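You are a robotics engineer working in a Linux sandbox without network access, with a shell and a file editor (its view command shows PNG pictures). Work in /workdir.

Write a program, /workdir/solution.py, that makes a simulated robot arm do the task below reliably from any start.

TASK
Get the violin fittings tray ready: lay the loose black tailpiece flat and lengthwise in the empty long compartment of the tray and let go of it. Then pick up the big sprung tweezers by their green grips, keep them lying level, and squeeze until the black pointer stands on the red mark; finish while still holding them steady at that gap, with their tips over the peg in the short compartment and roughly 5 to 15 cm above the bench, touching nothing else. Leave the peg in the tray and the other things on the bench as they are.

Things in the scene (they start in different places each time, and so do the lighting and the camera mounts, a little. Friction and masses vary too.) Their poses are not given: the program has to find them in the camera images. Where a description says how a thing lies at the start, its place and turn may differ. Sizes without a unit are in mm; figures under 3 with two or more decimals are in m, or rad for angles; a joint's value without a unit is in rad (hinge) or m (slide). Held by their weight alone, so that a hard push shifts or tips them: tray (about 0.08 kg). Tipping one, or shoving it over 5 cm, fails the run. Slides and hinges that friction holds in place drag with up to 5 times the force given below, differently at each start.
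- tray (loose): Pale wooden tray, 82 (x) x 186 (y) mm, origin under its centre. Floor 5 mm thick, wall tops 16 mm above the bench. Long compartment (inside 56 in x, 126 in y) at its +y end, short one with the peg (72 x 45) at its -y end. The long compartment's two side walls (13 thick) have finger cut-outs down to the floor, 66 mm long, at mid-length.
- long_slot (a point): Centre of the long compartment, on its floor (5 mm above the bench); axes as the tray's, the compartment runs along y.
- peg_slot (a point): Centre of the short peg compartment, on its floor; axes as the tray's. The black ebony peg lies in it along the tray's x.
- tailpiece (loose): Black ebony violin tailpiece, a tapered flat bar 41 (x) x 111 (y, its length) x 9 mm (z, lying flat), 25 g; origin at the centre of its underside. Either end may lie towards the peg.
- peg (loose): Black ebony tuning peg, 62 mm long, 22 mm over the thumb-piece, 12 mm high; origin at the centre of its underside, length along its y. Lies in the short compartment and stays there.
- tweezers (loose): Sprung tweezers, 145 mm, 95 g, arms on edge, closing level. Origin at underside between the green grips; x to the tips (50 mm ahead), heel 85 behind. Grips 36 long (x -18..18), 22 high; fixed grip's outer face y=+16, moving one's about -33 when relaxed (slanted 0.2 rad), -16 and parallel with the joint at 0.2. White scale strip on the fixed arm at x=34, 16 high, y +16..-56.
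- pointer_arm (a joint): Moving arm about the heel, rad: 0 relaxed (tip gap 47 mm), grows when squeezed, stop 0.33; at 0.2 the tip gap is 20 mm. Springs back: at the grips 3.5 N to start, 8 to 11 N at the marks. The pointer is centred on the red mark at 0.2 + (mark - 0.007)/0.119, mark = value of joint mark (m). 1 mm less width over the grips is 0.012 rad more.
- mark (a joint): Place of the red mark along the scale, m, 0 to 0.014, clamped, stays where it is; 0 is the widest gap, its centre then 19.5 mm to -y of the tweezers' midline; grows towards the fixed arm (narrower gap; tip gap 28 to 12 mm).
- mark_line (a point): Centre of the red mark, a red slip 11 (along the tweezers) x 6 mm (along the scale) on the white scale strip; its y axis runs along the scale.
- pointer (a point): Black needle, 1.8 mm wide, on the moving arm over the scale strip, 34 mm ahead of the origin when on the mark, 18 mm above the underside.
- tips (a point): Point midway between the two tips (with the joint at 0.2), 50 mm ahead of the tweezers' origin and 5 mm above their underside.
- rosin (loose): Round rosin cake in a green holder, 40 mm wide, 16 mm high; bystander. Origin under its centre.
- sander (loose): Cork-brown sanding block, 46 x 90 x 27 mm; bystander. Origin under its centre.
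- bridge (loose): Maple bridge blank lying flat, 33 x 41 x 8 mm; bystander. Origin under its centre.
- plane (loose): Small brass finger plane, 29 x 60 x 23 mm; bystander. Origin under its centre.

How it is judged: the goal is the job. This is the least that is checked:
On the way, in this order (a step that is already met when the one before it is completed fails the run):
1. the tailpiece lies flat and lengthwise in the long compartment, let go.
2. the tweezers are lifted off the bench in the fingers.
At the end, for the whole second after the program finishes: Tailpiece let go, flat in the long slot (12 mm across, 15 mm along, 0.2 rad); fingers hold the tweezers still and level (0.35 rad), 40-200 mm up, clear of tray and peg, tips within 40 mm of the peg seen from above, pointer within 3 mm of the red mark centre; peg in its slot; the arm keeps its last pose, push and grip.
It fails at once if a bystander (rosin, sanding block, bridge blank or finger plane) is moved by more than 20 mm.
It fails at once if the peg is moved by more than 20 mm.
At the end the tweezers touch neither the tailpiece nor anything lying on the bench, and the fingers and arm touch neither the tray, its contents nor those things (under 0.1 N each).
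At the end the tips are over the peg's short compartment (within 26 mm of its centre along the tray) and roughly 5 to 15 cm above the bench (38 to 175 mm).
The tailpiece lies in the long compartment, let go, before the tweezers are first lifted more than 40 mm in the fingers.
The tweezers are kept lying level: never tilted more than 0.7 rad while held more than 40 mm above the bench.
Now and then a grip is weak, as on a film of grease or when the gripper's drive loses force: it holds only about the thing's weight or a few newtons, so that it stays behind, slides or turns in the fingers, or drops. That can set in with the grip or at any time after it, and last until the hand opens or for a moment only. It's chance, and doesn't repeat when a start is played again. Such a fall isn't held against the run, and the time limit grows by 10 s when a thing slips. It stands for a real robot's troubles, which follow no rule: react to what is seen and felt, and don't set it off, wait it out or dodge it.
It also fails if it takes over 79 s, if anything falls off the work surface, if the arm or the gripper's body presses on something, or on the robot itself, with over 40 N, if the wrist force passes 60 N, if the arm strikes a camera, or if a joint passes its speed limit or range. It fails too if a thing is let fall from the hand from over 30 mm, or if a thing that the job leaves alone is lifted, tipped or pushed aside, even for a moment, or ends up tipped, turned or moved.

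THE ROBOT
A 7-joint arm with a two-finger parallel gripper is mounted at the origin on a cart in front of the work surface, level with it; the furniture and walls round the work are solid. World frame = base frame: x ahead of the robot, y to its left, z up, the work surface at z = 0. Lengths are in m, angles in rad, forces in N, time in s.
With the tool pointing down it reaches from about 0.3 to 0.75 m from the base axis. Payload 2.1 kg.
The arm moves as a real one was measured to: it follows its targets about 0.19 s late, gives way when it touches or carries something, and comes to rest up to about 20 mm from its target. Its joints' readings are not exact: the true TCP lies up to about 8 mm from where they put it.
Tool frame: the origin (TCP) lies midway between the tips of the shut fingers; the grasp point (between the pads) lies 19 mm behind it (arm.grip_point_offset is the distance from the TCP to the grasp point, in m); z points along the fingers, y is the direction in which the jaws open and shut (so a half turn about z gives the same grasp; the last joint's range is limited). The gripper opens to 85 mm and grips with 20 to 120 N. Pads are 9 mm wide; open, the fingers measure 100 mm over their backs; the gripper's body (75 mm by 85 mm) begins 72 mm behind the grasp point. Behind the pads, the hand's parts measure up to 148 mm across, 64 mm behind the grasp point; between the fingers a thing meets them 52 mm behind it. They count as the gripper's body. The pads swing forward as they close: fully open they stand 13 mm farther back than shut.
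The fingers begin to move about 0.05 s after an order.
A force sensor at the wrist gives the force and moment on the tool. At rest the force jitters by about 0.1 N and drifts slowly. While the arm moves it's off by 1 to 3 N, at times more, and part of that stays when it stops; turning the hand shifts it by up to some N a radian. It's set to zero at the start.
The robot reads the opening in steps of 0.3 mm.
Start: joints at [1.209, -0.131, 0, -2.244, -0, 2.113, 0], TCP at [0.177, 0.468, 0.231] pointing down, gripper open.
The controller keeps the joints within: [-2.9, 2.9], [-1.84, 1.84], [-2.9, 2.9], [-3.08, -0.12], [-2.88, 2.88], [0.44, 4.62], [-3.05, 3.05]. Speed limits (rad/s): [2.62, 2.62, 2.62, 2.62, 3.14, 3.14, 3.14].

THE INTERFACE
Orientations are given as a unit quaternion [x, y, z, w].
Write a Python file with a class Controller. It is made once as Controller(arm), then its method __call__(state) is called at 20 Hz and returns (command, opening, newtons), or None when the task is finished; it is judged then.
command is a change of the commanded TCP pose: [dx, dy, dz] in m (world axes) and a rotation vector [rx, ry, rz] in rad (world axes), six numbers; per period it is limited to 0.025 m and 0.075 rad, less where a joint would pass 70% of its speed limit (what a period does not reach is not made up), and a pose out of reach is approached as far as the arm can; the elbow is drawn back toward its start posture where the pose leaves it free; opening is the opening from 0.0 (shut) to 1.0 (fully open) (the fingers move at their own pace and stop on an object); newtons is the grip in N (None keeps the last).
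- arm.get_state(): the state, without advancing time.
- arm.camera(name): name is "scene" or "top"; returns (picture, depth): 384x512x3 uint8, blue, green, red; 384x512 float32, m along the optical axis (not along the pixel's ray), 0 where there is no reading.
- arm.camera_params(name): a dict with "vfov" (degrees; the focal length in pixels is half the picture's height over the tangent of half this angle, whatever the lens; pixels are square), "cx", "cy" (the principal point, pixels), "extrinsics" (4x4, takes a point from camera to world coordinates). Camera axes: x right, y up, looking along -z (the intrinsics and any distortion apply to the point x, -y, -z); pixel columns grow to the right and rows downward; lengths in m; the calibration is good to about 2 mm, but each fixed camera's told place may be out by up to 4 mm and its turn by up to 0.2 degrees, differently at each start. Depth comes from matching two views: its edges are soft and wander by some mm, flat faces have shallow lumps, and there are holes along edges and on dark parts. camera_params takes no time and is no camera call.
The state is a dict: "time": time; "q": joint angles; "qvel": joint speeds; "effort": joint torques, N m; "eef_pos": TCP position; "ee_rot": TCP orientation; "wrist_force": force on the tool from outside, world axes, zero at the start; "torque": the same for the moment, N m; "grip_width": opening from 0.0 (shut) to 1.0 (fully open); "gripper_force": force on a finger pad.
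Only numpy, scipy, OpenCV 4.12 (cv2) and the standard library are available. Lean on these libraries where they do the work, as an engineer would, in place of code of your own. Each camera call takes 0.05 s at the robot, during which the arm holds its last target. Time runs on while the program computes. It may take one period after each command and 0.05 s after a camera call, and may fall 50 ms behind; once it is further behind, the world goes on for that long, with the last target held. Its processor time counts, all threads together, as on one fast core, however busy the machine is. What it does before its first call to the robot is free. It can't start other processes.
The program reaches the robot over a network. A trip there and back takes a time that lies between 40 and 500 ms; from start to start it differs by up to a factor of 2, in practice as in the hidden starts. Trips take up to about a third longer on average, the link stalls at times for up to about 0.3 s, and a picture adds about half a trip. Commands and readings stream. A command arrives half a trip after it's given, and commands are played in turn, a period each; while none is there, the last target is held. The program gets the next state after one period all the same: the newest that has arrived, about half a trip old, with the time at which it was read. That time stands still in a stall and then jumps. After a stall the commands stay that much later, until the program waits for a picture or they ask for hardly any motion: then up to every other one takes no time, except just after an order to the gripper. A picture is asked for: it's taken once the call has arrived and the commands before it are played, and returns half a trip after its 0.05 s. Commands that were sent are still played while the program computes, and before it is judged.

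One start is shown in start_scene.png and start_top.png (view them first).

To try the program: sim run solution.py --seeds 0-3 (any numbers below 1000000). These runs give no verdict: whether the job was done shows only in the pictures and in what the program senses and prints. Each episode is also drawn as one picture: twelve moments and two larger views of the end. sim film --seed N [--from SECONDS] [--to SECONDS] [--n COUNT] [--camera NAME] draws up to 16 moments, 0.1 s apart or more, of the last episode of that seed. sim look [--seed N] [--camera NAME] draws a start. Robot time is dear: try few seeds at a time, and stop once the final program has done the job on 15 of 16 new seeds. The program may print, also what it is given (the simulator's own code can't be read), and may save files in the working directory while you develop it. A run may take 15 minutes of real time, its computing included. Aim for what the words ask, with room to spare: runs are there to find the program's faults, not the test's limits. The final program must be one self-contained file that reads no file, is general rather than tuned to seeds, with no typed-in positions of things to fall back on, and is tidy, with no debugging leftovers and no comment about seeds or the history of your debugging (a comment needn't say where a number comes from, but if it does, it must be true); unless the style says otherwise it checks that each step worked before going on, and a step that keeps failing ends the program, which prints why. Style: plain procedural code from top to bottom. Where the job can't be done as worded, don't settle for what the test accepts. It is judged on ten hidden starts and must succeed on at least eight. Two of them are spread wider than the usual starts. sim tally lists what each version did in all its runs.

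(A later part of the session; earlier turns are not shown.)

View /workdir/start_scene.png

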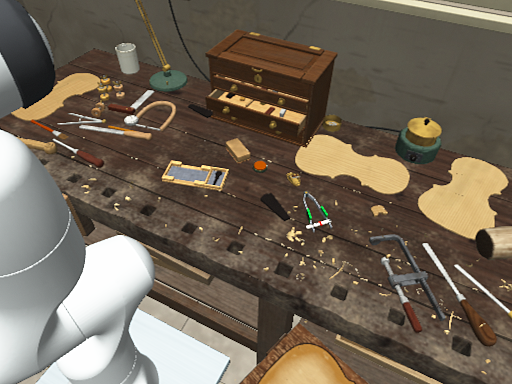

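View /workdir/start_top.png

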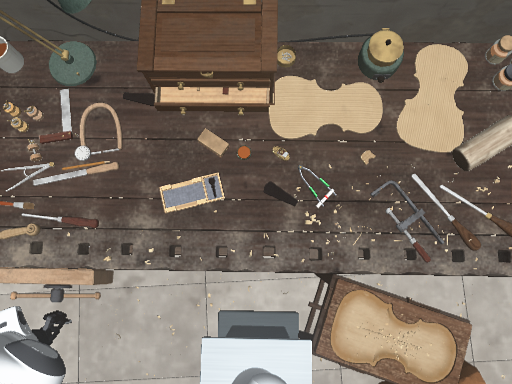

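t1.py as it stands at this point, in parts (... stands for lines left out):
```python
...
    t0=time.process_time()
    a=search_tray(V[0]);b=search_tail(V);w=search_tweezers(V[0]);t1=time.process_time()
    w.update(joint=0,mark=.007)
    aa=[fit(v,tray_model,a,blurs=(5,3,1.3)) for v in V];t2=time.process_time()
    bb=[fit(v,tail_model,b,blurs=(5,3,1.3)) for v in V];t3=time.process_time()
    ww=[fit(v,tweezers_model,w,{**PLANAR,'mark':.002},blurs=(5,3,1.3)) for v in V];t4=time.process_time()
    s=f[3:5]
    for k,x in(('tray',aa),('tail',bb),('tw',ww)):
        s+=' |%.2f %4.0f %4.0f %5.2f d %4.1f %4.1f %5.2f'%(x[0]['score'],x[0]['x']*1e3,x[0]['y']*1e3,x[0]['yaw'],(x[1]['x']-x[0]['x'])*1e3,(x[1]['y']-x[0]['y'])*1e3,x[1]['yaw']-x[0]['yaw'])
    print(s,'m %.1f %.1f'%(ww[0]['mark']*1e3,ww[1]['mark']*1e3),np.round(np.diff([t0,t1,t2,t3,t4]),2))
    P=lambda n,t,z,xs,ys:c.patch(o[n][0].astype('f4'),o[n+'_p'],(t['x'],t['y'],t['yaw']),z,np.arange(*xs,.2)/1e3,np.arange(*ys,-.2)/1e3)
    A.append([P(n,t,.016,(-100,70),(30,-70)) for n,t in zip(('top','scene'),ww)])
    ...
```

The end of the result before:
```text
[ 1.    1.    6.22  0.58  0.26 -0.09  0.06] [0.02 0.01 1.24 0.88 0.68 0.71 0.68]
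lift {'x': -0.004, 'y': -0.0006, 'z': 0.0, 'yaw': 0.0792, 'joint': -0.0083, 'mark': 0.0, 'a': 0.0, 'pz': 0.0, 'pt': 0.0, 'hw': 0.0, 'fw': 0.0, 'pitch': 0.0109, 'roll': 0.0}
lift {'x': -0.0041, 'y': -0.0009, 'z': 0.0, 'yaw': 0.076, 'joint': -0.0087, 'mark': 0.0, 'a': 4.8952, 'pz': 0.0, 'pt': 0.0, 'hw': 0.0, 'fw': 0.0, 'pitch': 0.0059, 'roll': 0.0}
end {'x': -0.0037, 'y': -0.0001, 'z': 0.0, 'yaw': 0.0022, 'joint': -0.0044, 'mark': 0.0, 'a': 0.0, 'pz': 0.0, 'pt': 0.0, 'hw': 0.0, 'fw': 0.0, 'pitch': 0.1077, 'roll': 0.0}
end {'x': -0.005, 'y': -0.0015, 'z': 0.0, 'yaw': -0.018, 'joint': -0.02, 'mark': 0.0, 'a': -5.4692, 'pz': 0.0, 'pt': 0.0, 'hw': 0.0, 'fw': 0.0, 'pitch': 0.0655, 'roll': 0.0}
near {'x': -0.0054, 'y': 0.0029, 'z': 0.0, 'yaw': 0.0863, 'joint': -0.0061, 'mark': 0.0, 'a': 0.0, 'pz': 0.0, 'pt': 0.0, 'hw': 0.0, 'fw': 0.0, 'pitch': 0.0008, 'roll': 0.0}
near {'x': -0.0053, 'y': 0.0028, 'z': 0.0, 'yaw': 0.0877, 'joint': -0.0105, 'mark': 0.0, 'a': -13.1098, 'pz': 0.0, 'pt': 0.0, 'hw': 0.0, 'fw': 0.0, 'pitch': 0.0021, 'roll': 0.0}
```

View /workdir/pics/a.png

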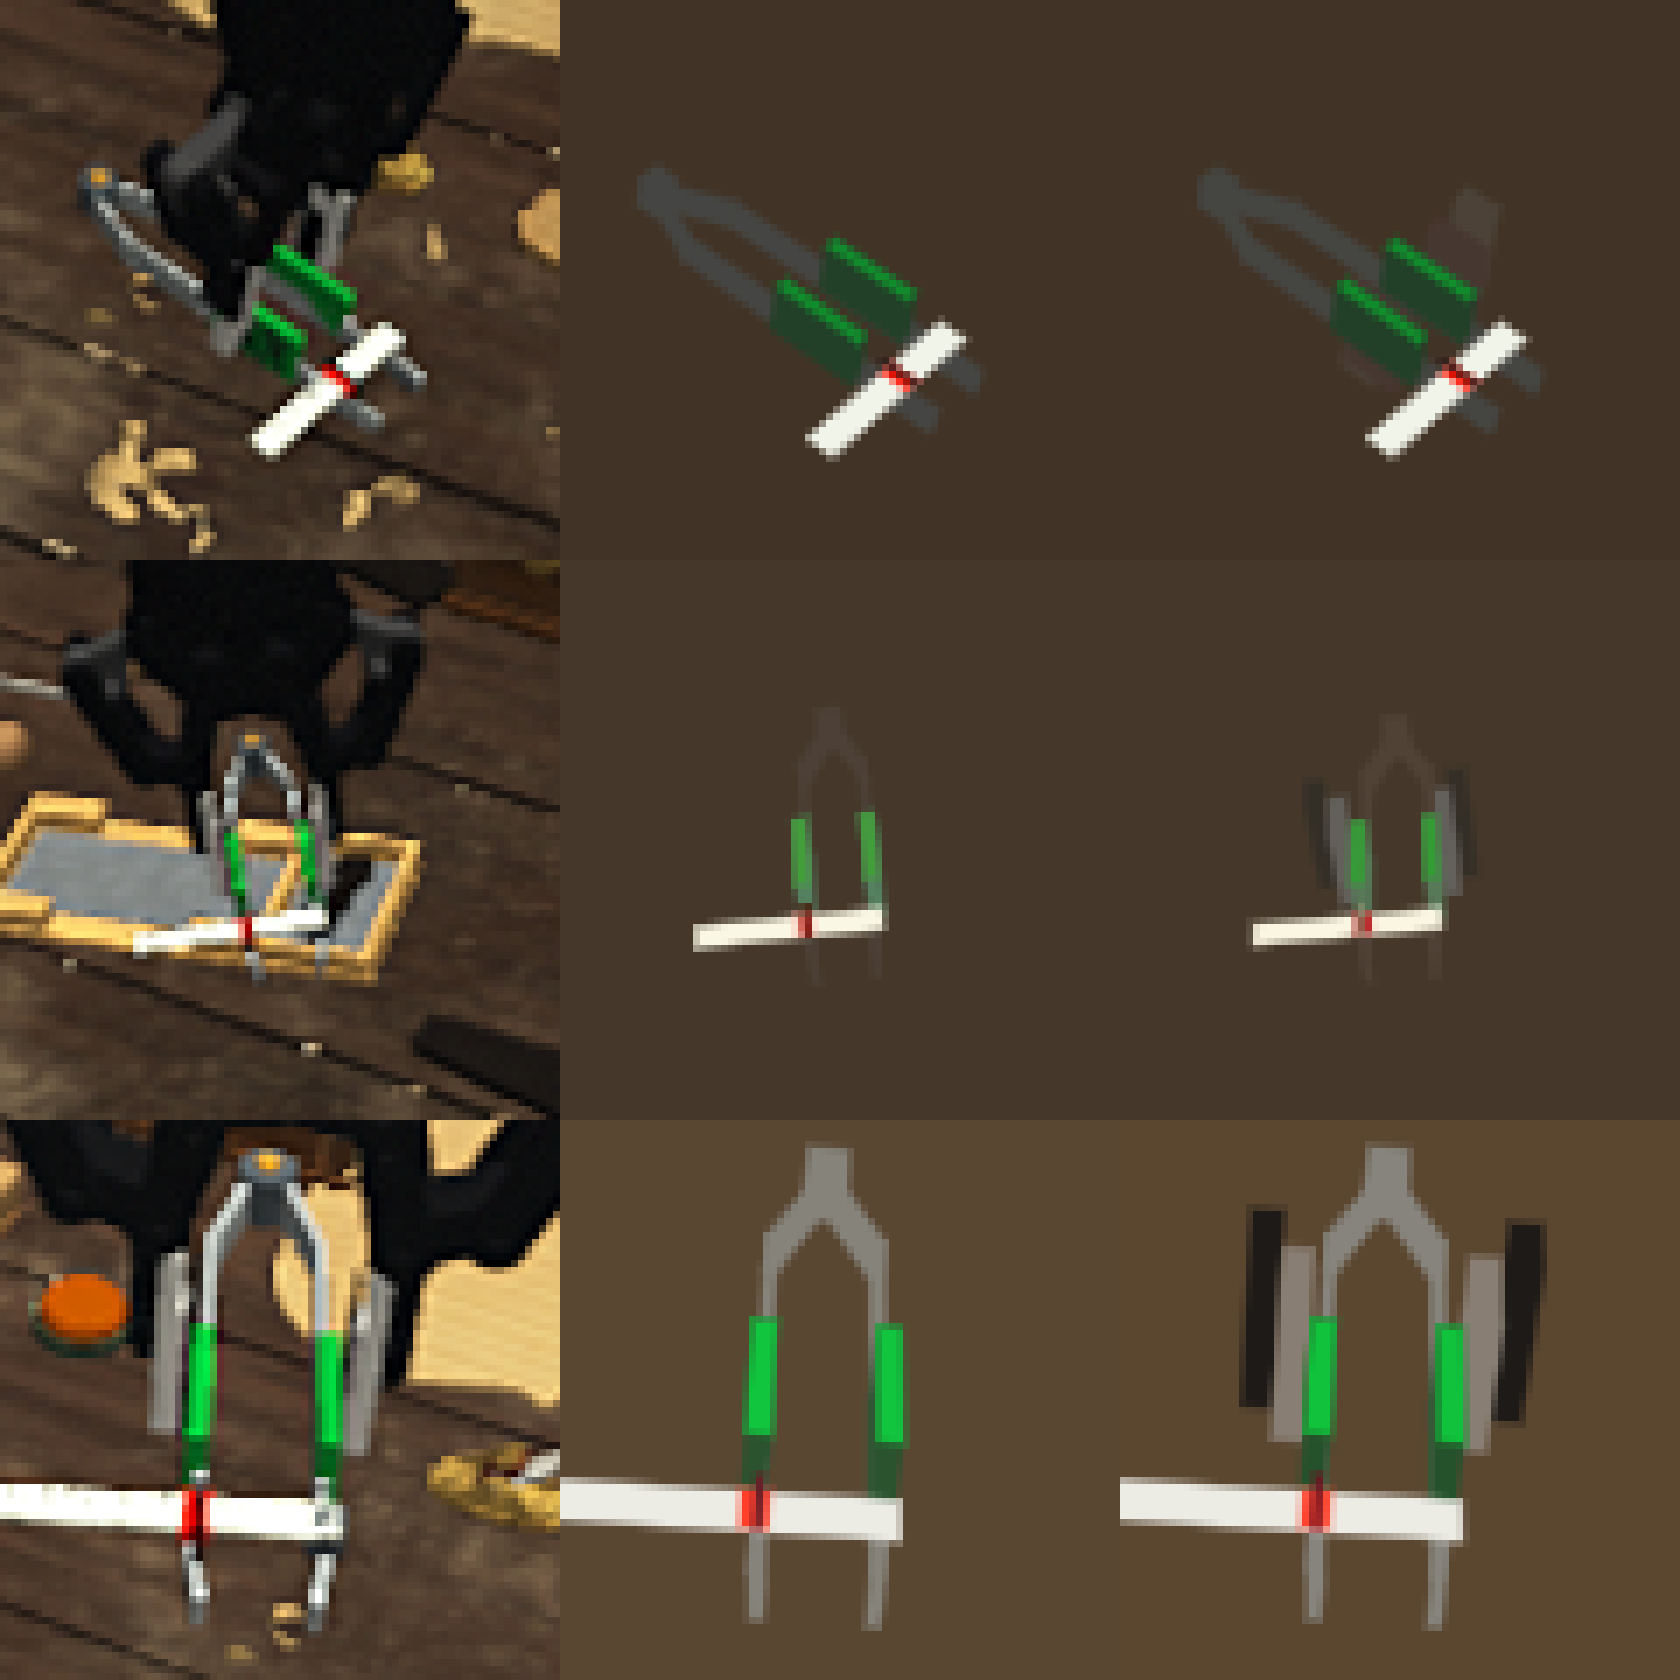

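```bash
cd /workdir; python3 - <<'E'
s=open('part1.py').read()
s=s.replace('''[("side", prism(TAIL_OUTLINE, 0, 9)), ("top", prism(TAIL_OUTLINE, 9, 9))]''','''[("ebony", prism(TAIL_OUTLINE, 0, 8))]''')
a=s.index('    arm = [np.array([(-85');b=s.index('def joint_on_mark')
s=s[:a]+'''    arm = [np.array([(-85, -1.5), (-85, 1.5), (-60, 13.7), (-59, 10.7)]), rectangle(-60, 36, 10.7, 13.7),
           np.array([(36, 10.7), (36, 13.7), (50, 13), (50, 10)])]
    arms = arm + [moving(outline) for outline in arm]
    grips = [GRIP_OUTLINE, moving(GRIP_OUTLINE)]
    mark = MARK_ZERO + tweezers["mark"] / MM
    return ([("steel", prism(outline, 0, 11)) for outline in arms]
            + [("steel top", prism(outline, 11, 11)) for outline in arms]
            + [("steel", prism(rectangle(-90, -80, -5, 5), 0, 14)),
               ("brass", prism(rectangle(-87.5, -82.5, -2.5, 2.5), 15, 15))]
            + [("grip", prism(outline, 0, 22)) for outline in grips]
            + [("white", prism(STRIP_OUTLINE, 15, 16)),
               ("red", prism(rectangle(28.5, 39.5, mark - 3, mark + 3), 16.3, 16.3)),
               ("needle", prism(moving(rectangle(26, 41, 11.6, 13.4)), 17.5, 18.5))]
            + [("green", prism(outline, 22, 22)) for outline in grips])


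'''+s[b:]
a=s.index('TAIL_OUTLINE =');b=s.index('def prism')
s=s[:a]+'''
def rectangle(x0, x1, y0, y1):
    return np.array([(x0, y0), (x1, y0), (x1, y1), (x0, y1)], float)


TAIL_OUTLINE = np.array([(-10.3, -55.5), (10.3, -55.5), (20.5, 48), (11, 53.5), (0, 55.5),
                         (-11, 53.5), (-20.5, 48)])
TRAY_OUTLINE = rectangle(-41, 41, -93, 93)
LONG_OUTLINE = rectangle(-28, 28, -38, 88)
SHORT_OUTLINE = rectangle(-36, 36, -88, -43)
GRIP_OUTLINE = rectangle(-18, 18, 10.5, 16)
STRIP_OUTLINE = rectangle(28.5, 39.5, -56, 16)
HEEL = np.array([-85.0, 0])
MARK_ZERO = -19.5

TAIL_WIDTH = 0.031                      # at mid-length
FLOOR_Z, RIM_Z = 0.005, 0.016
LONG_SLOT = np.array([0, 0.025, FLOOR_Z])
PEG_SLOT = np.array([0, -0.0655, FLOOR_Z])
TIPS = np.array([0.050, 0, 0.005])
BETWEEN_GRIPS = np.array([-0.002, -0.0085, 0])      # of the relaxed tweezers
POINTER_RADIUS = 0.119
JOINT_PER_WIDTH = 12.0                  # rad of the moving arm per m of squeeze


'''+s[b:]
s=s.replace('    base = rectangle(-41, 41, -93, 93)\n','').replace('prism(base,','prism(TRAY_OUTLINE,').replace('''             ("felt", prism(rectangle(-28, 28, -38, 88), 5, 5)),
             ("felt", prism(rectangle(-36, 36, -88, -43), 5, 5))]''','''             ("felt", prism(LONG_OUTLINE, 5, 5)), ("felt", prism(SHORT_OUTLINE, 5, 5))]''')
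s=s.replace('''# A model is a list''','''def to_local(thing, points):
    """World points in the frame of a thing that lies level."""
    return Rotation.from_euler("z", -thing["yaw"]).apply(points - position(thing))


# A model is a list''').replace('''def to_world(thing, points):''','''def position(thing):
    return np.array([thing[key] for key in "xyz"])


def to_world(thing, points):''').replace('+ [thing[k] for k in "xyz"]','+ position(thing)').replace('''    angles = [thing["yaw"], thing.get("pitch", 0), thing.get("roll", 0)]
    return Rotation.from_euler("ZYX", angles)''','''    return Rotation.from_euler("ZY", [thing["yaw"], thing.get("pitch", 0)])''').replace('perhaps pitch, roll','perhaps pitch')
s=s.replace('''    return 0.2 + (mark - 0.007) / POINTER_RADIUS
''','''    return 0.2 + (mark - 0.007) / POINTER_RADIUS


def width_at_joint(joint):
    """Jaw gap that holds the moving arm at this angle; slanted grips meet a pad at its edge."""
    return 0.032 - (joint - 0.2) / JOINT_PER_WIDTH + 0.0045 * abs(joint - 0.2)
''')
a=s.index('def draw(');b=s.index('PLAN_STEP =')
s=s[:a]+'''def draw(view, parts, pixels, blur):
    """Each paint's share of each pixel; the background's is in column 0."""
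    paints = list(dict.fromkeys(paint for paint, _ in parts))
    shares = np.zeros((len(paints) + 1, len(pixels)))
    shares[0] = 1
    for paint, solid in parts:
        cover = np.clip(0.5 - outside(view, solid, pixels) / blur, 0, 1)
        shares *= 1 - cover
        shares[1 + paints.index(paint)] += cover
    return shares.T


def solve(residuals, thing, free, noise):
    """Robust least squares over the keys of `free`, whose values are their typical changes."""
    start = np.array([thing[key] for key in free])
    scale = np.array(list(free.values()))

    def varied(u):
        return {**thing, **dict(zip(free, start + (u - 1) * scale))}

    def cost(u):
        return residuals(varied(u))

    result = least_squares(cost, np.ones(len(free)), lambda u: approx_fprime(u, cost, 0.02),
                           loss="soft_l1", f_scale=noise, xtol=0.005, ftol=1e-4, max_nfev=8)
    return varied(result.x)


PLANAR = {"x": 0.003, "y": 0.003, "yaw": 0.05}


def fit(view, model, thing, free=PLANAR, blurs=(5, 3, 1.3), backdrop=None, hidden=None):
    """Move a model until it matches the picture, taking the paints' colours from the picture.

    The background is `backdrop`, a picture without the thing, or else one more plain paint.
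    Pixels in `hidden` are left out. The result also holds the colours found, and as "match" the
    share of the thing's pixels that are more like the drawing than like the background.
    """
    if backdrop is not None:
        backdrop = backdrop * np.median((view.image[::4, ::4] + 1) / (backdrop[::4, ::4] + 1), axis=(0, 1))
    for blur in blurs:
        parts = placed(model, thing)
        mask = pixels_near(view, [solid for _, solid in parts], 3)
        if hidden is not None:
            mask &= ~hidden
        if mask.sum() < 50:
            raise StepFailed("a thing is out of the camera's sight")
        pixels = np.argwhere(mask)[:, ::-1].astype(float)
        smooth = max(blur / 3, 0.1) if blur > 2 else 0.1
        seen = cv2.GaussianBlur(view.image, (0, 0), smooth)[mask]
        shares = draw(view, parts, pixels, blur)
        if backdrop is None:
            behind = np.median(seen[shares[:, 0] > 0.8], axis=0)
        else:
            behind = cv2.GaussianBlur(backdrop.astype(np.float32), (0, 0), smooth)[mask]
        weight = np.ones((len(pixels), 1))
        for _ in range(4):
            colours = np.linalg.lstsq(shares[:, 1:] * weight, (seen - shares[:, :1] * behind) * weight, rcond=1e-3)[0]
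            noise = 1 + 0.25 * np.abs(colours - np.median(np.atleast_2d(behind), axis=0)).mean()
            error = np.abs(shares[:, :1] * behind + shares[:, 1:] @ colours - seen).mean(1)
            weight = 1 / np.hypot(1, error / (2 * noise))[:, None]

        def misfit(trial):
            drawn = draw(view, placed(model, trial), pixels, blur)
            return ((drawn[:, :1] * behind + drawn[:, 1:] @ colours - seen) * weight).ravel()

        thing = solve(misfit, thing, free, noise)
    likelier = error < np.abs(behind - seen).mean(1)
    return {**thing, "colours": dict(zip(dict.fromkeys(paint for paint, _ in parts), colours)),
            "match": likelier[shares[:, 0] < 0.2].sum() / max((shares[:, 0] < 0.2).sum(), 1)}


'''+s[b:]
s=s.replace("smooth = max(blur / 3, 0.1) if blur > 2 else 0.1","smooth = blur / 3 if blur > 2 else 0.1")
s=s.replace('import least_squares','import approx_fprime, least_squares').replace('PERIOD = 0.05\n','''PERIOD = 0.05


class StepFailed(Exception):
    """A step of the job did not have the effect it should have."""

''')
s=s.replace('''    outline, long, short = rectangle(-41, 41, -93, 93), rectangle(-28, 28, -38, 88), rectangle(-36, 36, -88, -43)
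''','').replace('[(0.5, long), (0.25, short)]','[(0.5, LONG_OUTLINE), (0.25, SHORT_OUTLINE)]').replace('(-0.4, long)','(-0.4, LONG_OUTLINE)')
s=s.replace("grips = [rectangle(-18, 18, 11, 16), turn(rectangle(-18, 18, -16, -11) - HEEL, -0.2) + HEEL]","grips = [GRIP_OUTLINE, turn(GRIP_OUTLINE * [1, -1] - HEEL, -0.2) + HEEL]").replace("(0.3, rectangle(29, 39, -56, 16))","(0.3, STRIP_OUTLINE)")
s+='''

def reddest_mark(view, tweezers):
    """The place along the scale where the picture is reddest."""
    marks = np.arange(-2, 16.5, 0.5)
    points = np.array([(x, MARK_ZERO + mark, 16) for x in (31, 34, 37) for mark in marks]) * MM
    uv = project(view, to_world(tweezers, points)).reshape(3, -1, 2).astype(np.float32)
    colours = cv2.remap(view.image, uv, None, cv2.INTER_LINEAR).mean(0)
    return marks[np.argmax(colours[:, 2] - colours[:, 1])] * MM


def looks_like_tweezers(tweezers):
    colours = tweezers["colours"]
    return (colours["green"][1] > colours["green"][[0, 2]].max() + 30 and colours["white"].min() > 120
            and colours["red"][2] > colours["red"][1] + 40)


def halfway(a, b):
    """The mean of two cameras' measurements of a thing."""
    return {**a, **{key: (a[key] + b[key]) / 2 for key in ("x", "y", "z", "yaw", "mark") if key in a}}


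def rest_height(thing, tray):
    """How high a dropped thing probably lies: on the rim if its middle is over the tray."""
    return RIM_Z * float(np.all(np.abs(to_local(tray, position(thing))[:2]) < TRAY_OUTLINE[2] * MM))


def overhang(tail, tray):
    """How far the tailpiece's outline sticks out of the long compartment (negative if inside)."""
    corners = to_local(tray, to_world(tail, prism(TAIL_OUTLINE, 0, 0)))[:, :2]
    return max((LONG_OUTLINE[0] * MM - corners).max(), (corners - LONG_OUTLINE[2] * MM).max())


def find_tray(top, scene, known=None):
    """The tray as the top camera and as the scene camera see it."""
    guess = known or search_tray(top)
    if guess["score"] < 0.5:
        raise StepFailed("the tray is not to be seen")
    from_top = fit(top, tray_model, guess)
    return from_top, fit(scene, tray_model, from_top)


def find_tail(top, scene, tray):
    guess = search_tail([top, scene])
    if guess["score"] < 0.35:
        raise StepFailed("the tailpiece is not to be seen")
    guess["z"] = rest_height(guess, tray) / 2
    from_top = fit(top, tail_model, guess)
    return from_top, fit(scene, tail_model, guess)


def find_tweezers(top, scene, tray):
    guess = {**search_tweezers(top), "joint": 0.0, "mark": 0.007}
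    guess["z"] = rest_height(guess, tray)
    sightings = []
    for view in (top, scene):
        guess = fit(view, tweezers_model, guess, blurs=(5, 3))
        guess = fit(view, tweezers_model, {**guess, "mark": reddest_mark(view, guess)},
                    {**PLANAR, "mark": 0.002}, blurs=(2, 1.3))
        if looks_like_tweezers(guess):
            sightings.append(guess)
    if not sightings:
        raise StepFailed("the tweezers are not to be seen lying upright")
    return sightings[0], sightings[-1]


def painted_out(view, model, thing, image):
    """The image with the thing replaced by the bench around it."""
    mask = pixels_near(view, [solid for _, solid in placed(model, thing)], 2)
    return cv2.inpaint(image.astype(np.uint8), mask.astype(np.uint8), 3, cv2.INPAINT_TELEA).astype(np.float32)


def hand_pixels(view, hand, width):
    """The pixels that the gripper may cover."""
    gap = width / MM / 2
    solids = [prism(rectangle(-38, 38, -43, 43), 88, 170)]
    for side in (-1, 1):
        solids.append(prism(rectangle(-11, 11, side * gap, side * (gap + 12)), 0, 42))
        solids.append(np.vstack([prism(rectangle(-14, 14, side * gap, side * (gap + 20)), 42, 42),
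                                 prism(rectangle(-18, 18, side * 5, side * 68), 80, 100)]))
    return pixels_near(view, [to_world(hand, solid) for solid in solids], 3)
'''
open('part1.py','w').write(s)
E
cat > part2.py <<'E'


# ---------------------------------------------------------------- moving

FULL_OPENING = 0.085
CARRY_Z = 0.075                         # clears everything that lies on the bench
WRIST_RANGE = 2.65                      # the part of the last joint's range that is used
PARK = np.array([0.22, 0.46, 0.22])     # beside the bench, out of both cameras' way
ALL_AXES, NOT_Z = np.ones(6), np.array([1, 1, 0, 1, 1, 1])


def make_robot(arm, state):
    """`goal` (x, y, z, yaw) is where the TCP should read; `trim` is added to it to get it there."""
    robot = SimpleNamespace(arm=arm, state=state, opening=FULL_OPENING, newtons=40.0, lag=12,
                            trim=np.zeros(6), bench_z=None, forces=deque(maxlen=6),
                            sent_position=np.array(state["eef_pos"]), sent_turn=Rotation.from_quat(state["ee_rot"]))
    robot.goal = np.r_[state["eef_pos"], tool_yaw(state)]
    robot.goals = deque([robot.goal.copy()] * 40, maxlen=40)
    return robot


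def pointing_down(yaw):
    return Rotation.from_euler("ZX", [yaw, np.pi])


def tool_yaw(state):
    x_axis = Rotation.from_quat(state["ee_rot"]).apply([1, 0, 0])
    return np.arctan2(x_axis[1], x_axis[0])


def hand_pose(robot):
    """Where the hand is, with z counted from the bench and yaw in the goal's turn."""
    x, y, z = robot.state["eef_pos"]
    return {"x": x, "y": y, "z": z - (robot.bench_z or 0.0),
            "yaw": robot.goal[3] + wrap(tool_yaw(robot.state) - robot.goal[3])}


def jaw_gap(robot):
    return robot.state["grip_width"] * FULL_OPENING


def pad_setback(gap):
    """How far the fingertips stand behind the TCP at this jaw gap."""
    return 0.013 * (gap / FULL_OPENING) ** 2.3


def yaw_choices(yaw, point, span=np.pi):
    """The yaws, whole spans apart, that the wrist can reach above a point."""
    bearing = np.arctan2(point[1], point[0])
    return [yaw + k * span for k in range(-4, 5) if abs(yaw + k * span - bearing) < WRIST_RANGE]


def pose_error(robot, goal):
    turn_error = pointing_down(goal[3]) * Rotation.from_quat(robot.state["ee_rot"]).inv()
    return np.r_[goal[:3] - robot.state["eef_pos"], turn_error.as_rotvec()]


def tick(robot, servo=0):
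    """One period. On the `servo` axes the trim integrates the error, allowing for the lag."""
    error = np.clip(pose_error(robot, robot.goals[-robot.lag]), -TRIM_LIMIT / 3, TRIM_LIMIT / 3)
    robot.trim = np.clip(robot.trim + servo * error * 0.7 / robot.lag, -TRIM_LIMIT, TRIM_LIMIT)
    robot.goals.append(robot.goal.copy())
    shift = robot.goal[:3] + robot.trim[:3] - robot.sent_position
    spin = (Rotation.from_rotvec(robot.trim[3:]) * pointing_down(robot.goal[3]) * robot.sent_turn.inv()).as_rotvec()
    shift *= 0.024 / max(np.linalg.norm(shift), 0.024)
    spin *= 0.072 / max(np.linalg.norm(spin), 0.072)
    robot.sent_position = robot.sent_position + shift
    robot.sent_turn = Rotation.from_rotvec(spin) * robot.sent_turn
    robot.state = yield np.r_[shift, spin], robot.opening / FULL_OPENING, robot.newtons
    robot.forces.append(robot.state["wrist_force"][2])


TRIM_LIMIT = np.array([0.024] * 3 + [0.06] * 3)


def wait(robot, periods, servo=0):
    for _ in range(periods):
        yield from tick(robot, servo)


def move(robot, point, yaw=None, speed=0.35, check=None):
    """A smooth straight move. `check` is called in every period and may raise StepFailed."""
    start = robot.goal.copy()
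    change = np.r_[point, start[3] if yaw is None else yaw] - start
    seconds = np.pi / 2 * max(np.linalg.norm(change[:3]) / speed, abs(change[3]) / 1.35, 0.25)
    for share in 0.5 - 0.5 * np.cos(np.linspace(0, np.pi, int(seconds / PERIOD) + 2)[1:]):
        robot.goal = start + share * change
        if np.linalg.norm(change[:2]) > 0.05:
            robot.trim *= 0.93          # it belongs to the place where it was learnt
        yield from tick(robot)
        if check:
            check(robot)


def move_to_height(robot, z, speed=0.16, check=None):
    yield from move(robot, [*robot.goal[:2], z + (robot.bench_z or 0.0)], speed=speed, check=check)


def move_over(robot, point, yaw, z=CARRY_Z, speed=0.35, check=None):
    yield from move(robot, [*point[:2], z + (robot.bench_z or 0.0)], yaw, speed, check)


def settle(robot, tolerance, seconds=2.0, check=None):
    """Let the arm catch up with its goal, then trim until it stands within the tolerance."""
    yield from wait(robot, robot.lag)
    for _ in range(int(seconds / PERIOD)):
        error = pose_error(robot, robot.goal)
        if check:
            check(robot)
        if (np.linalg.norm(error[:2]) < tolerance and abs(error[2]) < 2 * tolerance
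                and np.abs(robot.state["qvel"]).max() < 0.03):
            return
        yield from tick(robot, ALL_AXES)


def feel_down(robot, lowest, speed, force=3.5):
    """Go down until something is felt and return the TCP's z reading there, or None if the
    TCP gets down to the reading `lowest` first."""
    rest = np.median(robot.forces)
    for _ in range(int(max(robot.goal[2] - lowest, 0) / speed / PERIOD) + robot.lag + 20):
        robot.goal[2] = max(robot.goal[2] - speed * PERIOD, lowest)
        yield from tick(robot, ALL_AXES if robot.goals[-robot.lag][2] <= lowest else NOT_Z)
        z = robot.state["eef_pos"][2]
        if robot.forces[-1] > rest + force:
            robot.goal[2] = z
            return z
        if z < lowest + 0.001:
            break
    return None


def set_jaws(robot, gap):
    """Order a jaw gap and wait until the fingers have reached it or have stopped on something."""
    robot.opening = gap
    yield from wait(robot, robot.lag - 3)
    gaps = deque(maxlen=4)
    for _ in range(30):
        yield from tick(robot)
        gaps.append((robot.state["time"], jaw_gap(robot)))
        if abs(gaps[-1][1] - gap) < 0.0007 or (gaps[-1][0] - gaps[0][0] > 0.12 and abs(gaps[-1][1] - gaps[0][1]) < 0.0002):
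            return


def take_view(robot, name):
    view = make_view(*robot.arm.camera(name), robot.arm.camera_params(name))
    robot.state = robot.arm.get_state()
    return view


def take_both_views(robot):
    """Both cameras' views. The time that a picture takes also tells how late the arm answers."""
    top = take_view(robot, "top")
    before = robot.state["time"]
    scene = take_view(robot, "scene")
    trip = np.clip((robot.state["time"] - before - 0.05) / 1.5, 0.1, 0.5)
    robot.lag = round((trip + 0.33) / PERIOD)
    return top, scene


def step_aside(robot):
    yield from move_to_height(robot, 0.11)
    yield from move(robot, PARK, np.clip(robot.goal[3], -0.8, 2.8), speed=0.45)
    yield from wait(robot, 6)


def put_back(robot, gripped_at):
    """Lower a badly held thing onto the place it was taken from, and open the hand there."""
    yield from move_over(robot, gripped_at, gripped_at[3], speed=0.25)
    yield from move(robot, gripped_at[:3] + [0, 0, 0.04], speed=0.1)
    yield from wait(robot, robot.lag)
    yield from feel_down(robot, gripped_at[2], 0.03, force=7.0)
    yield from set_jaws(robot, 0.070)


# ---------------------------------------------------------------- the tailpiece

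def holds_tail(robot):
    return 0.016 < jaw_gap(robot) < 0.046


def check_tail(robot):
    if not holds_tail(robot):
        raise StepFailed("the tailpiece is not in the fingers")


def grip_tail(robot, tail, tray, gap):
    """Feel for the bench on both sides of the tailpiece and close on it; return it as held."""
    slot = to_world(tray, LONG_SLOT)
    yaw = min(yaw_choices(tail["yaw"] + np.pi / 2, position(tail)), key=lambda y: abs(y - robot.goal[3]) + min(
        abs(y - other) for other in yaw_choices(tray["yaw"] + np.pi / 2, slot)))
    robot.opening, robot.newtons = gap, 40.0
    yield from move_over(robot, position(tail), yaw, 0.09)
    yield from move_to_height(robot, 0.035 + tail["z"] - pad_setback(gap), speed=0.12)
    yield from settle(robot, 0.003, 1.2)
    touched = yield from feel_down(robot, -0.016 - pad_setback(gap), 0.022)
    if touched is None:
        raise StepFailed("the fingers did not find the bench")
    level = touched + pad_setback(gap)
    if level > 0.012 + 2 * tail["z"]:
        raise StepFailed("the fingers came down on top of something")
    robot.goal[2] = level - pad_setback(TAIL_WIDTH) + 0.002
    yield from wait(robot, 6)
    yield from set_jaws(robot, 0.0)
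    if robot.bench_z is None or level < robot.bench_z - 0.003:
        robot.bench_z = level
    check_tail(robot)
    hand = hand_pose(robot)
    return {"z": -np.clip(robot.state["eef_pos"][2] - level, -0.0015, 0.004), "yaw": tail["yaw"] - hand["yaw"]}


def see_held_tail(robot, held, backdrop):
    view = take_view(robot, "scene")
    hand = hand_pose(robot)
    hidden = hand_pixels(view, hand, jaw_gap(robot)) | (height_map(view) > 0.2)
    guess = {**hand, "z": hand["z"] + held["z"], "yaw": hand["yaw"] + held["yaw"]}
    tail = fit(view, tail_model, guess, blurs=(7, 4, 2, 1.3), backdrop=backdrop, hidden=hidden)
    offset = to_local(tail, position(hand))
    if tail["match"] < 0.85 or abs(offset[0]) > 0.018 or abs(offset[1]) > 0.03 or abs(tail["yaw"] - guess["yaw"]) > 0.3:
        raise StepFailed("the tailpiece has moved in the fingers")
    return tail, hand


def lower_tail(robot, held, tray, backdrop):
    """Carry the tailpiece over the slot, line it up by sight and lower it onto the floor."""
    slot = to_world(tray, LONG_SLOT)
    yaw = min(yaw_choices(tray["yaw"] - held["yaw"], slot), key=lambda y: abs(y - robot.goal[3]))
    yield from move_to_height(robot, CARRY_Z - 0.01, check=check_tail)
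    yield from move_over(robot, slot, yaw, CARRY_Z - 0.01, check=check_tail)
    for _ in range(3):
        yield from move_to_height(robot, RIM_Z + 0.016, speed=0.07, check=check_tail)
        yield from settle(robot, 0.004, 1.0, check_tail)
        tail, hand = see_held_tail(robot, held, backdrop)
        twist = wrap(tray["yaw"] - tail["yaw"], np.pi)
        aim = slot[:2] + turn((position(hand) - position(tail))[:2], twist)
        yield from move(robot, [*aim, robot.goal[2] - 0.006], hand["yaw"] + twist)
        yield from settle(robot, 0.002, 1.5, check_tail)
        on_floor = robot.bench_z + FLOOR_Z - held["z"]
        touched = yield from feel_down(robot, on_floor - 0.012, 0.016, force=3.0)
        check_tail(robot)
        if touched is None or touched < on_floor + 0.0055:
            return
    raise StepFailed("the tailpiece keeps landing on the rim")


def release_tail(robot, held, tray, backdrop):
    """Let go, rise, and see that the tailpiece lies in the slot."""
    robot.goal[2] += 0.002
    yield from wait(robot, 5)
    yield from set_jaws(robot, jaw_gap(robot) + 0.018)
    yield from move_to_height(robot, 0.12, speed=0.14)
    yield from wait(robot, 4)
    view = take_view(robot, "scene")
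    guess = {**dict(zip("xyz", to_world(tray, LONG_SLOT))), "yaw": robot.goal[3] + held["yaw"]}
    tail = fit(view, tail_model, guess, backdrop=backdrop, hidden=height_map(view) > 0.06)
    if tail["match"] < 0.85 or overhang(tail, tray) > 0.003:
        raise StepFailed("the tailpiece does not seem to lie in the slot")


def lay_tail(robot, top, scene):
    """The first half of the job. Returns the tray as both cameras see it."""
    trays = find_tray(top, scene)
    backdrop = None
    for attempt in range(ATTEMPTS):
        gripped_at = None
        try:
            tails = find_tail(top, scene, trays[0])
            if overhang(tails[0], trays[0]) < 0.001:
                return trays
            if backdrop is None:
                backdrop = painted_out(scene, tail_model, tails[1], scene.image)
            held = yield from grip_tail(robot, halfway(*tails), trays[1], 0.062 if attempt < 2 else 0.075)
            gripped_at = robot.goal.copy()
            yield from lower_tail(robot, held, trays[1], backdrop)
            gripped_at = None
            yield from release_tail(robot, held, trays[1], backdrop)
            return trays
        except StepFailed as problem:
            print(f"{robot.state['time']:.1f} s: {problem}")
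        if gripped_at is not None and holds_tail(robot):
            yield from move_to_height(robot, CARRY_Z)
            yield from put_back(robot, gripped_at)
        elif jaw_gap(robot) < 0.055:
            yield from set_jaws(robot, 0.055)
        yield from step_aside(robot)
        top, scene = take_both_views(robot)
        trays = find_tray(top, scene, trays[0])
    raise StepFailed("could not lay the tailpiece in the tray")


# ---------------------------------------------------------------- the tweezers

def holds_tweezers(robot):
    return robot.state["gripper_force"] > 0.5


def check_tweezers(robot):
    if not holds_tweezers(robot):
        raise StepFailed("the tweezers are not in the fingers")


def check_squeeze(robot):
    check_tweezers(robot)
    if abs(jaw_gap(robot) - robot.opening) > 0.001 or robot.state["gripper_force"] < 5.0:
        raise StepFailed("the fingers do not keep the tweezers squeezed")


def facing_yaw(eye, point, yaw_offset, near):
    """The hand yaw above a point that turns the tips as nearly as it can towards the camera."""
    bearing = np.arctan2(point[1], point[0])
    ideal = np.arctan2(*(eye - point)[1::-1]) - yaw_offset
    options = ideal + 2 * np.pi * np.arange(-2, 3)
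    reachable = np.clip(options, bearing - WRIST_RANGE, bearing + WRIST_RANGE)
    return reachable[np.argmin(8 * np.abs(options - reachable) + np.abs(reachable - near))]


def grip_tweezers(robot, tweezers, eye, peg, gap):
    """Straddle the green grips and squeeze to the mark; return the tips' turn from the hand's x."""
    centre = to_world(tweezers, BETWEEN_GRIPS)
    heading = tweezers["yaw"] - 0.09    # the fixed arm swings in as the grips close

    def turning(yaw):
        shown = facing_yaw(eye, centre, heading - yaw, yaw)
        return abs(yaw - robot.goal[3]) + abs(shown - yaw) + abs(facing_yaw(eye, peg, heading - yaw, shown) - shown)

    yaw = min(yaw_choices(heading, centre), key=turning)
    robot.opening = gap
    yield from move_over(robot, centre, yaw, 0.09)
    yield from move_to_height(robot, tweezers["z"] + 0.034 - pad_setback(gap), speed=0.12)
    yield from settle(robot, 0.003, 1.2)
    touched = yield from feel_down(robot, robot.bench_z + tweezers["z"] + 0.003, 0.025)
    if touched is not None:
        raise StepFailed("the fingers came down on top of something")
    squeezed = width_at_joint(joint_on_mark(tweezers["mark"]))
    for robot.opening in np.arange(gap, squeezed, -0.002):
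        yield from tick(robot)
    yield from set_jaws(robot, squeezed)
    yield from wait(robot, 3)
    check_squeeze(robot)
    return heading - yaw


def see_held_tweezers(robot, held, backdrop):
    """Measure the tweezers in the hand; `held` is their pose in the hand's frame."""
    view = take_view(robot, "scene")
    hand = hand_pose(robot)
    guess = {**held, **dict(zip("xyz", to_world(hand, position(held)))), "yaw": hand["yaw"] + held["yaw"]}
    tweezers = fit(view, tweezers_model, guess, blurs=(7, 4), backdrop=backdrop)
    tweezers = fit(view, tweezers_model, tweezers, {**PLANAR, "pitch": 0.05, "joint": 0.02}, (2.5, 1.3), backdrop)
    offset = to_local(hand, position(tweezers))
    check_squeeze(robot)
    if not looks_like_tweezers(tweezers) or abs(tweezers["pitch"]) > 0.2 or np.linalg.norm(offset[:2]) > 0.025:
        raise StepFailed("the tweezers have moved in the fingers")
    return {**tweezers, **dict(zip("xyz", offset)), "yaw": tweezers["yaw"] - hand["yaw"]}


def pointer_error(held):
    """How far the pointer has gone past the mark."""
    return (held["joint"] - joint_on_mark(held["mark"])) * POINTER_RADIUS


def show_tweezers(robot, held, eye, peg, backdrop):
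    """Lift the tweezers, see to the pointer, and hold their tips over the peg."""
    yield from move_to_height(robot, CARRY_Z - 0.015, speed=0.1, check=check_squeeze)
    yaw = facing_yaw(eye, robot.goal[:3], held["yaw"], robot.goal[3])
    yield from move_over(robot, robot.goal, yaw, check=check_squeeze)
    yield from wait(robot, robot.lag)
    for _ in range(3):
        held = see_held_tweezers(robot, held, backdrop)
        if abs(pointer_error(held)) < 0.0012:
            break
        robot.opening += np.clip(0.7 * pointer_error(held) / POINTER_RADIUS / JOINT_PER_WIDTH, -0.002, 0.002)
        yield from wait(robot, robot.lag)
    yaw = facing_yaw(eye, peg, held["yaw"], robot.goal[3])
    for _ in range(3):
        reach = turn(to_world(held, TIPS)[:2], yaw)
        yield from move_over(robot, peg[:2] - reach, yaw, 0.09, speed=0.25, check=check_squeeze)
        yield from settle(robot, 0.004, 1.5, check_squeeze)
        before, held = held, see_held_tweezers(robot, held, backdrop)
        if abs(pointer_error(held)) > 0.0024:
            raise StepFailed("the pointer is off the mark")
        tips = to_world(hand_pose(robot), to_world(held, TIPS))
        steady = np.linalg.norm(position(held) - position(before)) < 0.004 and abs(held["pitch"] - before["pitch"]) < 0.1
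        if steady and np.linalg.norm(tips[:2] - peg[:2]) < 0.010:
            yield from wait(robot, 2)
            check_squeeze(robot)
            print(f"done: pointer {pointer_error(held) / MM:+.1f} mm from the mark, tips "
                  f"{np.linalg.norm(tips[:2] - peg[:2]) / MM:.0f} mm from the peg and {tips[2] / MM:.0f} mm up")
            return
    raise StepFailed("the tweezers do not stay still over the peg")


def hold_tweezers(robot, tweezers_pair, trays, scene):
    """The second half of the job."""
    mark = np.clip(halfway(*tweezers_pair)["mark"], 0, 0.014)
    backdrop = painted_out(scene, tweezers_model, tweezers_pair[1], scene.image)
    for attempt in range(ATTEMPTS):
        gripped_at = None
        peg = to_world(trays[1], PEG_SLOT)
        try:
            tweezers = {**halfway(*tweezers_pair), "mark": mark}
            yaw_offset = yield from grip_tweezers(robot, tweezers, scene.eye, peg, 0.078 if attempt == 0 else 0.083)
            gripped_at = robot.goal.copy()
            held = {"x": 0.0, "y": 0.0, "z": tweezers["z"] - hand_pose(robot)["z"], "yaw": yaw_offset, "pitch": 0.0,
                    "mark": mark, "joint": joint_on_mark(mark)}
            yield from show_tweezers(robot, held, scene.eye, peg, backdrop)
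            return
        except StepFailed as problem:
            print(f"{robot.state['time']:.1f} s: {problem}")
        if gripped_at is not None and holds_tweezers(robot):
            yield from put_back(robot, gripped_at)
        else:
            yield from set_jaws(robot, max(robot.opening, 0.070))
        yield from step_aside(robot)
        top, scene = take_both_views(robot)
        trays = find_tray(top, scene, trays[0])
        tweezers_pair = find_tweezers(top, scene, trays[0])
        backdrop = painted_out(scene, tweezers_model, tweezers_pair[1], scene.image)
    raise StepFailed("could not hold the tweezers over the peg")


# ---------------------------------------------------------------- the job

ATTEMPTS = 3


def job(robot):
    try:
        top, scene = take_both_views(robot)
        trays = find_tray(top, scene)
        tweezers_pair = find_tweezers(top, scene, trays[0])
        trays = yield from lay_tail(robot, top, scene)
        yield from hold_tweezers(robot, tweezers_pair, trays, scene)
    except StepFailed as problem:
        print(f"giving up: {problem}")


class Controller:
    def __init__(self, arm):
        self.arm = arm
        self.steps = None

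    def __call__(self, state):
        try:
            if self.steps is None:
                self.steps = job(make_robot(self.arm, state))
                return next(self.steps)
            return self.steps.send(state)
        except StopIteration:
            return None
E
cat > hook.py <<'E'


import pickle,os,sys
LOG=[];FITS=[];_tick=tick;_fit=fit;_job=job;_feel=feel_down
def tick(robot,servo=0):
    yield from _tick(robot,servo)
    f=sys._getframe(1);names=[]
    while f and f.f_code.co_name!='job': names.append(f.f_code.co_name);f=f.f_back
    LOG.append((robot.goal.copy(),robot.trim.copy(),robot.opening,dict(robot.state),'<'.join(n for n in names if n!='_')))
def fit(view,model,thing,free=PLANAR,blurs=(5,3,1.3),backdrop=None,hidden=None):
    r=_fit(view,model,thing,free,blurs,backdrop,hidden)
    if blurs[-1]<2:
        FITS.append((vars(view),model.__name__,thing,r,hidden,backdrop,len(LOG)))
        if backdrop is not None:
            print('  fit',model.__name__,'match %.2f'%r['match'],'d',np.round((position(r)-position(thing))*1e3,1),'dyaw %.3f'%(r['yaw']-thing['yaw']),
              ('pitch %.3f ptr %.1f mark %.1f'%(r['pitch'],pointer_error(r)*1e3,r['mark']*1e3) if 'pitch' in r else ''),
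              ('over %.1f'%(overhang(r,[f for f in FITS if f[1]=='tray_model'][-1][3])*1e3) if model is tail_model else ''))
    return r
def feel_down(robot,*a,**k):
    r=yield from _feel(robot,*a,**k)
    print('  t %.1f'%robot.state['time'],sys._getframe(1).f_code.co_name,'touch',r and round(r*1e3,1),'bench',robot.bench_z and round(robot.bench_z*1e3,1),'err',np.round(pose_error(robot,robot.goal)*1e3,1),'lag',robot.lag)
    return r
def job(robot):
    try: yield from _job(robot)
    finally:
        f='/workdir/d/r%d.pkl'%os.getpid();print('  width %.1f force %.1f'%(jaw_gap(robot)*1e3,robot.state['gripper_force']),f)
        pickle.dump((LOG,FITS),open(f,'wb'))
E
sed -i 's/^from types import/from collections import deque\nfrom types import/' part1.py
cat part1.py part2.py > solution.py
cat > go.sh <<'E'
cat solution.py hook.py > dev.py
sim run dev.py --seeds $1 > log; python3 - <<'P'
import re,os
t=open('log').read()
for blk in re.split(r'(?m)^(?=seed \d+: )',t):
    m=re.match(r'seed (\d+):',blk);f=re.search(r'/workdir/d/r\d+.pkl',blk)
    if m and f: os.rename(f[0],f'd/run{m[1]}.pkl')
P
cat log
E
cat > t4.py <<'E'
from solution import *
import pickle,glob,time
cv2.setNumThreads(1)
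ims=[]
for f in sorted(glob.glob('s/s*.pkl')):
    o=pickle.load(open(f,'rb'));V=[make_view(*o[n],o[n+'_p']) for n in('top','scene')]
    t0=time.process_time()
    aa=find_tray(*V);bb=find_tail(*V,aa[0]);ww=find_tweezers(*V,aa[0])
    s=f[3:5]
    for x in(aa,bb,ww):
        s+=' |%.2f m %.2f %.2f d %4.1f %4.1f %5.2f'%(x[0]['score'],x[0]['match'],x[1]['match'],(x[1]['x']-x[0]['x'])*1e3,(x[1]['y']-x[0]['y'])*1e3,x[1]['yaw']-x[0]['yaw'])
    print(s,'m %.1f %.1f'%(ww[0]['mark']*1e3,ww[1]['mark']*1e3),round(time.process_time()-t0,2))
E
OMP_NUM_THREADS=1 OPENBLAS_NUM_THREADS=1 python3 t4.py
```

```text
00 |0.94 m 0.93 0.91 d -3.3  0.3 -0.00 |0.89 m 1.00 0.97 d -4.1 -0.5 -0.00 |0.83 m 0.94 0.90 d -3.6 -0.8 -0.01 m 8.4 8.2 0.98
01 |0.96 m 0.93 0.94 d  4.2 -3.8 -0.00 |0.82 m 1.00 1.00 d  4.5 -4.5  0.00 |0.76 m 0.89 0.90 d  3.6 -4.8 -0.01 m 5.4 6.5 0.97
02 |0.92 m 0.93 0.89 d -5.8  2.8 -0.00 |0.60 m 0.75 0.78 d -6.5  2.2 -0.02 |0.77 m 0.95 0.82 d -2.9  2.3  0.02 m 9.7 11.9 1.02
03 |0.89 m 0.92 0.91 d -0.2  2.7  0.00 |0.79 m 0.98 0.96 d  0.1  3.6  0.02 |0.69 m 0.86 0.87 d  0.4  3.4 -0.01 m 9.0 9.6 0.99
04 |0.95 m 0.94 0.93 d -1.0 -3.0  0.01 |0.88 m 0.99 1.00 d  0.1 -3.7  0.00 |0.77 m 0.92 0.86 d  0.6 -4.1 -0.00 m 13.0 13.7 1.0
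05 |0.97 m 0.93 0.91 d -2.6  1.2  0.00 |0.89 m 1.00 0.98 d  0.2  0.6 -0.01 |0.69 m 0.94 0.89 d -0.1  0.5  0.00 m 7.1 7.5 0.9
06 |0.94 m 0.91 0.91 d  5.2  7.0 -0.00 |0.81 m 1.00 0.99 d  4.4  5.3  0.01 |0.73 m 0.90 0.87 d  5.3  5.4 -0.01 m 2.7 3.6 0.99
07 |0.96 m 0.92 0.90 d  1.9  0.2 -0.01 |0.93 m 1.00 0.98 d  1.4  0.6 -0.01 |0.78 m 0.94 0.85 d -0.3  0.6 -0.00 m 11.1 11.1 0.99
08 |0.96 m 0.92 0.90 d  3.3 -1.1  0.00 |0.85 m 0.97 0.96 d  4.0 -0.5 -0.01 |0.82 m 0.89 0.81 d  3.3 -0.7 -0.01 m 8.2 8.5 1.06
09 |0.96 m 0.92 0.89 d -5.7  3.0  0.00 |0.79 m 0.99 0.94 d -5.3  3.0 -0.01 |0.73 m 0.95 0.93 d -5.4  2.5  0.01 m 9.4 9.7 1.04
10 |0.93 m 0.93 0.93 d  2.9  2.4 -0.00 |0.89 m 1.00 1.00 d  3.9  2.3 -0.00 |0.74 m 0.94 0.88 d  2.9  0.4 -0.00 m 10.4 10.1 1.01
11 |0.94 m 0.92 0.92 d -0.1 -0.1  0.00 |0.90 m 0.99 0.98 d  0.9  0.6 -0.02 |0.83 m 0.88 0.86 d  1.1  0.0 -0.01 m 6.8 7.0 0.96
12 |0.92 m 0.92 0.88 d -2.8 -5.4  0.00 |0.83 m 1.00 0.98 d -1.9 -4.5  0.00 |0.66 m 0.89 0.85 d -0.7 -4.1 -0.00 m 13.6 13.6 1.14
13 |0.96 m 0.94 0.94 d -5.6 -1.4 -0.00 |0.87 m 1.00 0.99 d -5.2 -1.4 -0.00 |0.68 m 0.86 0.89 d -5.7 -1.7 -0.00 m 1.9 1.5 1.02
14 |0.93 m 0.93 0.93 d  3.2  0.4 -0.00 |0.90 m 1.00 0.99 d  2.8  0.2 -0.00 |0.59 m 0.85 0.87 d  1.5 -0.8  0.01 m 9.5 8.7 1.03
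15 |0.97 m 0.93 0.92 d -3.6 -5.5 -0.00 |0.76 m 1.00 1.00 d -4.4 -5.1  0.01 |0.69 m 0.91 0.90 d -3.2 -3.4  0.01 m 3.7 3.9 1.07
16 |0.95 m 0.92 0.87 d  2.7  4.6  0.00 |0.84 m 1.00 0.99 d  2.0  5.2  0.01 |0.84 m 0.92 0.84 d  0.9  5.7  0.01 m 2.3 2.1 1.09
17 |0.94 m 0.92 0.93 d  3.2  1.6  0.00 |0.75 m 0.88 0.79 d  5.1  0.8  0.01 |0.82 m 0.87 0.87 d  5.1  1.0 -0.00 m 8.6 9.0 1.08
18 |0.97 m 0.93 0.90 d  0.3 -5.8 -0.00 |0.76 m 1.00 0.98 d -0.6 -5.7 -0.02 |0.84 m 0.94 0.88 d -0.2 -6.7  0.00 m 9.6 8.3 1.06
19 |0.97 m 0.92 0.90 d -7.5 -5.5  0.00 |0.84 m 1.00 0.99 d -6.6 -4.8  0.00 |0.75 m 0.83 0.89 d -6.4 -4.5 -0.00 m 6.1 6.3 1.03
20 |0.96 m 0.93 0.93 d  3.1  2.7 -0.00 |0.83 m 0.97 0.98 d  2.2  2.9  0.00 |0.78 m 0.94 0.89 d  2.3  2.6  0.00 m -0.1 -1.1 1.03
21 |0.97 m 0.94 0.92 d -1.0 -1.8 -0.00 |0.81 m 0.95 0.94 d -1.3 -3.2  0.01 |0.77 m 0.89 0.90 d -1.6 -2.3 -0.01 m 2.5 3.1 0.99
22 |0.96 m 0.93 0.92 d -6.0  2.1 -0.00 |0.73 m 0.96 0.94 d -4.4  4.2 -0.00 |0.79 m 0.87 0.87 d -4.7  4.2  0.00 m 1.4 1.6 1.02
23 |0.95 m 0.93 0.91 d -1.6  3.8  0.00 |0.88 m 1.00 0.97 d -0.6  3.5  0.00 |0.78 m 0.87 0.94 d -0.5  3.2  0.01 m 9.0 8.3 1.05
24 |0.97 m 0.92 0.90 d  2.2 -3.4 -0.00 |0.67 m 0.80 0.78 d  2.8 -2.8  0.01 |0.53 m 0.94 0.85 d  2.5 -3.5 -0.01 m 5.0 5.3 0.87
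25 |0.92 m 0.94 0.94 d  1.2 -4.5 -0.01 |0.80 m 0.93 0.90 d  1.3 -1.2 -0.02 |0.71 m 0.88 0.86 d  0.1 -3.8 -0.02 m 11.6 11.0 0.88
26 |0.96 m 0.94 0.94 d -1.9 -0.6  0.01 |0.89 m 1.00 1.00 d  0.8 -0.5 -0.00 |0.75 m 0.89 0.92 d  1.6 -0.1  0.00 m 12.0 12.1 0.79
27 |0.98 m 0.93 0.91 d -2.2  1.5 -0.00 |0.80 m 0.97 0.97 d -2.1  1.9 -0.00 |0.75 m 0.85 0.90 d -2.7  2.3  0.00 m 3.3 4.0 0.87
28 |0.95 m 0.93 0.90 d -4.8 -1.3 -0.00 |0.77 m 0.99 0.99 d -6.3  0.1  0.00 |0.77 m 0.87 0.88 d -6.8  0.4  0.01 m 7.6 7.4 0.87
29 |0.96 m 0.92 0.93 d  8.8 -3.5 -0.00 |0.78 m 0.97 0.96 d  7.7 -4.5 -0.00 |0.82 m 0.92 0.86 d  7.4 -6.3 -0.01 m 6.1 6.1 0.95
```

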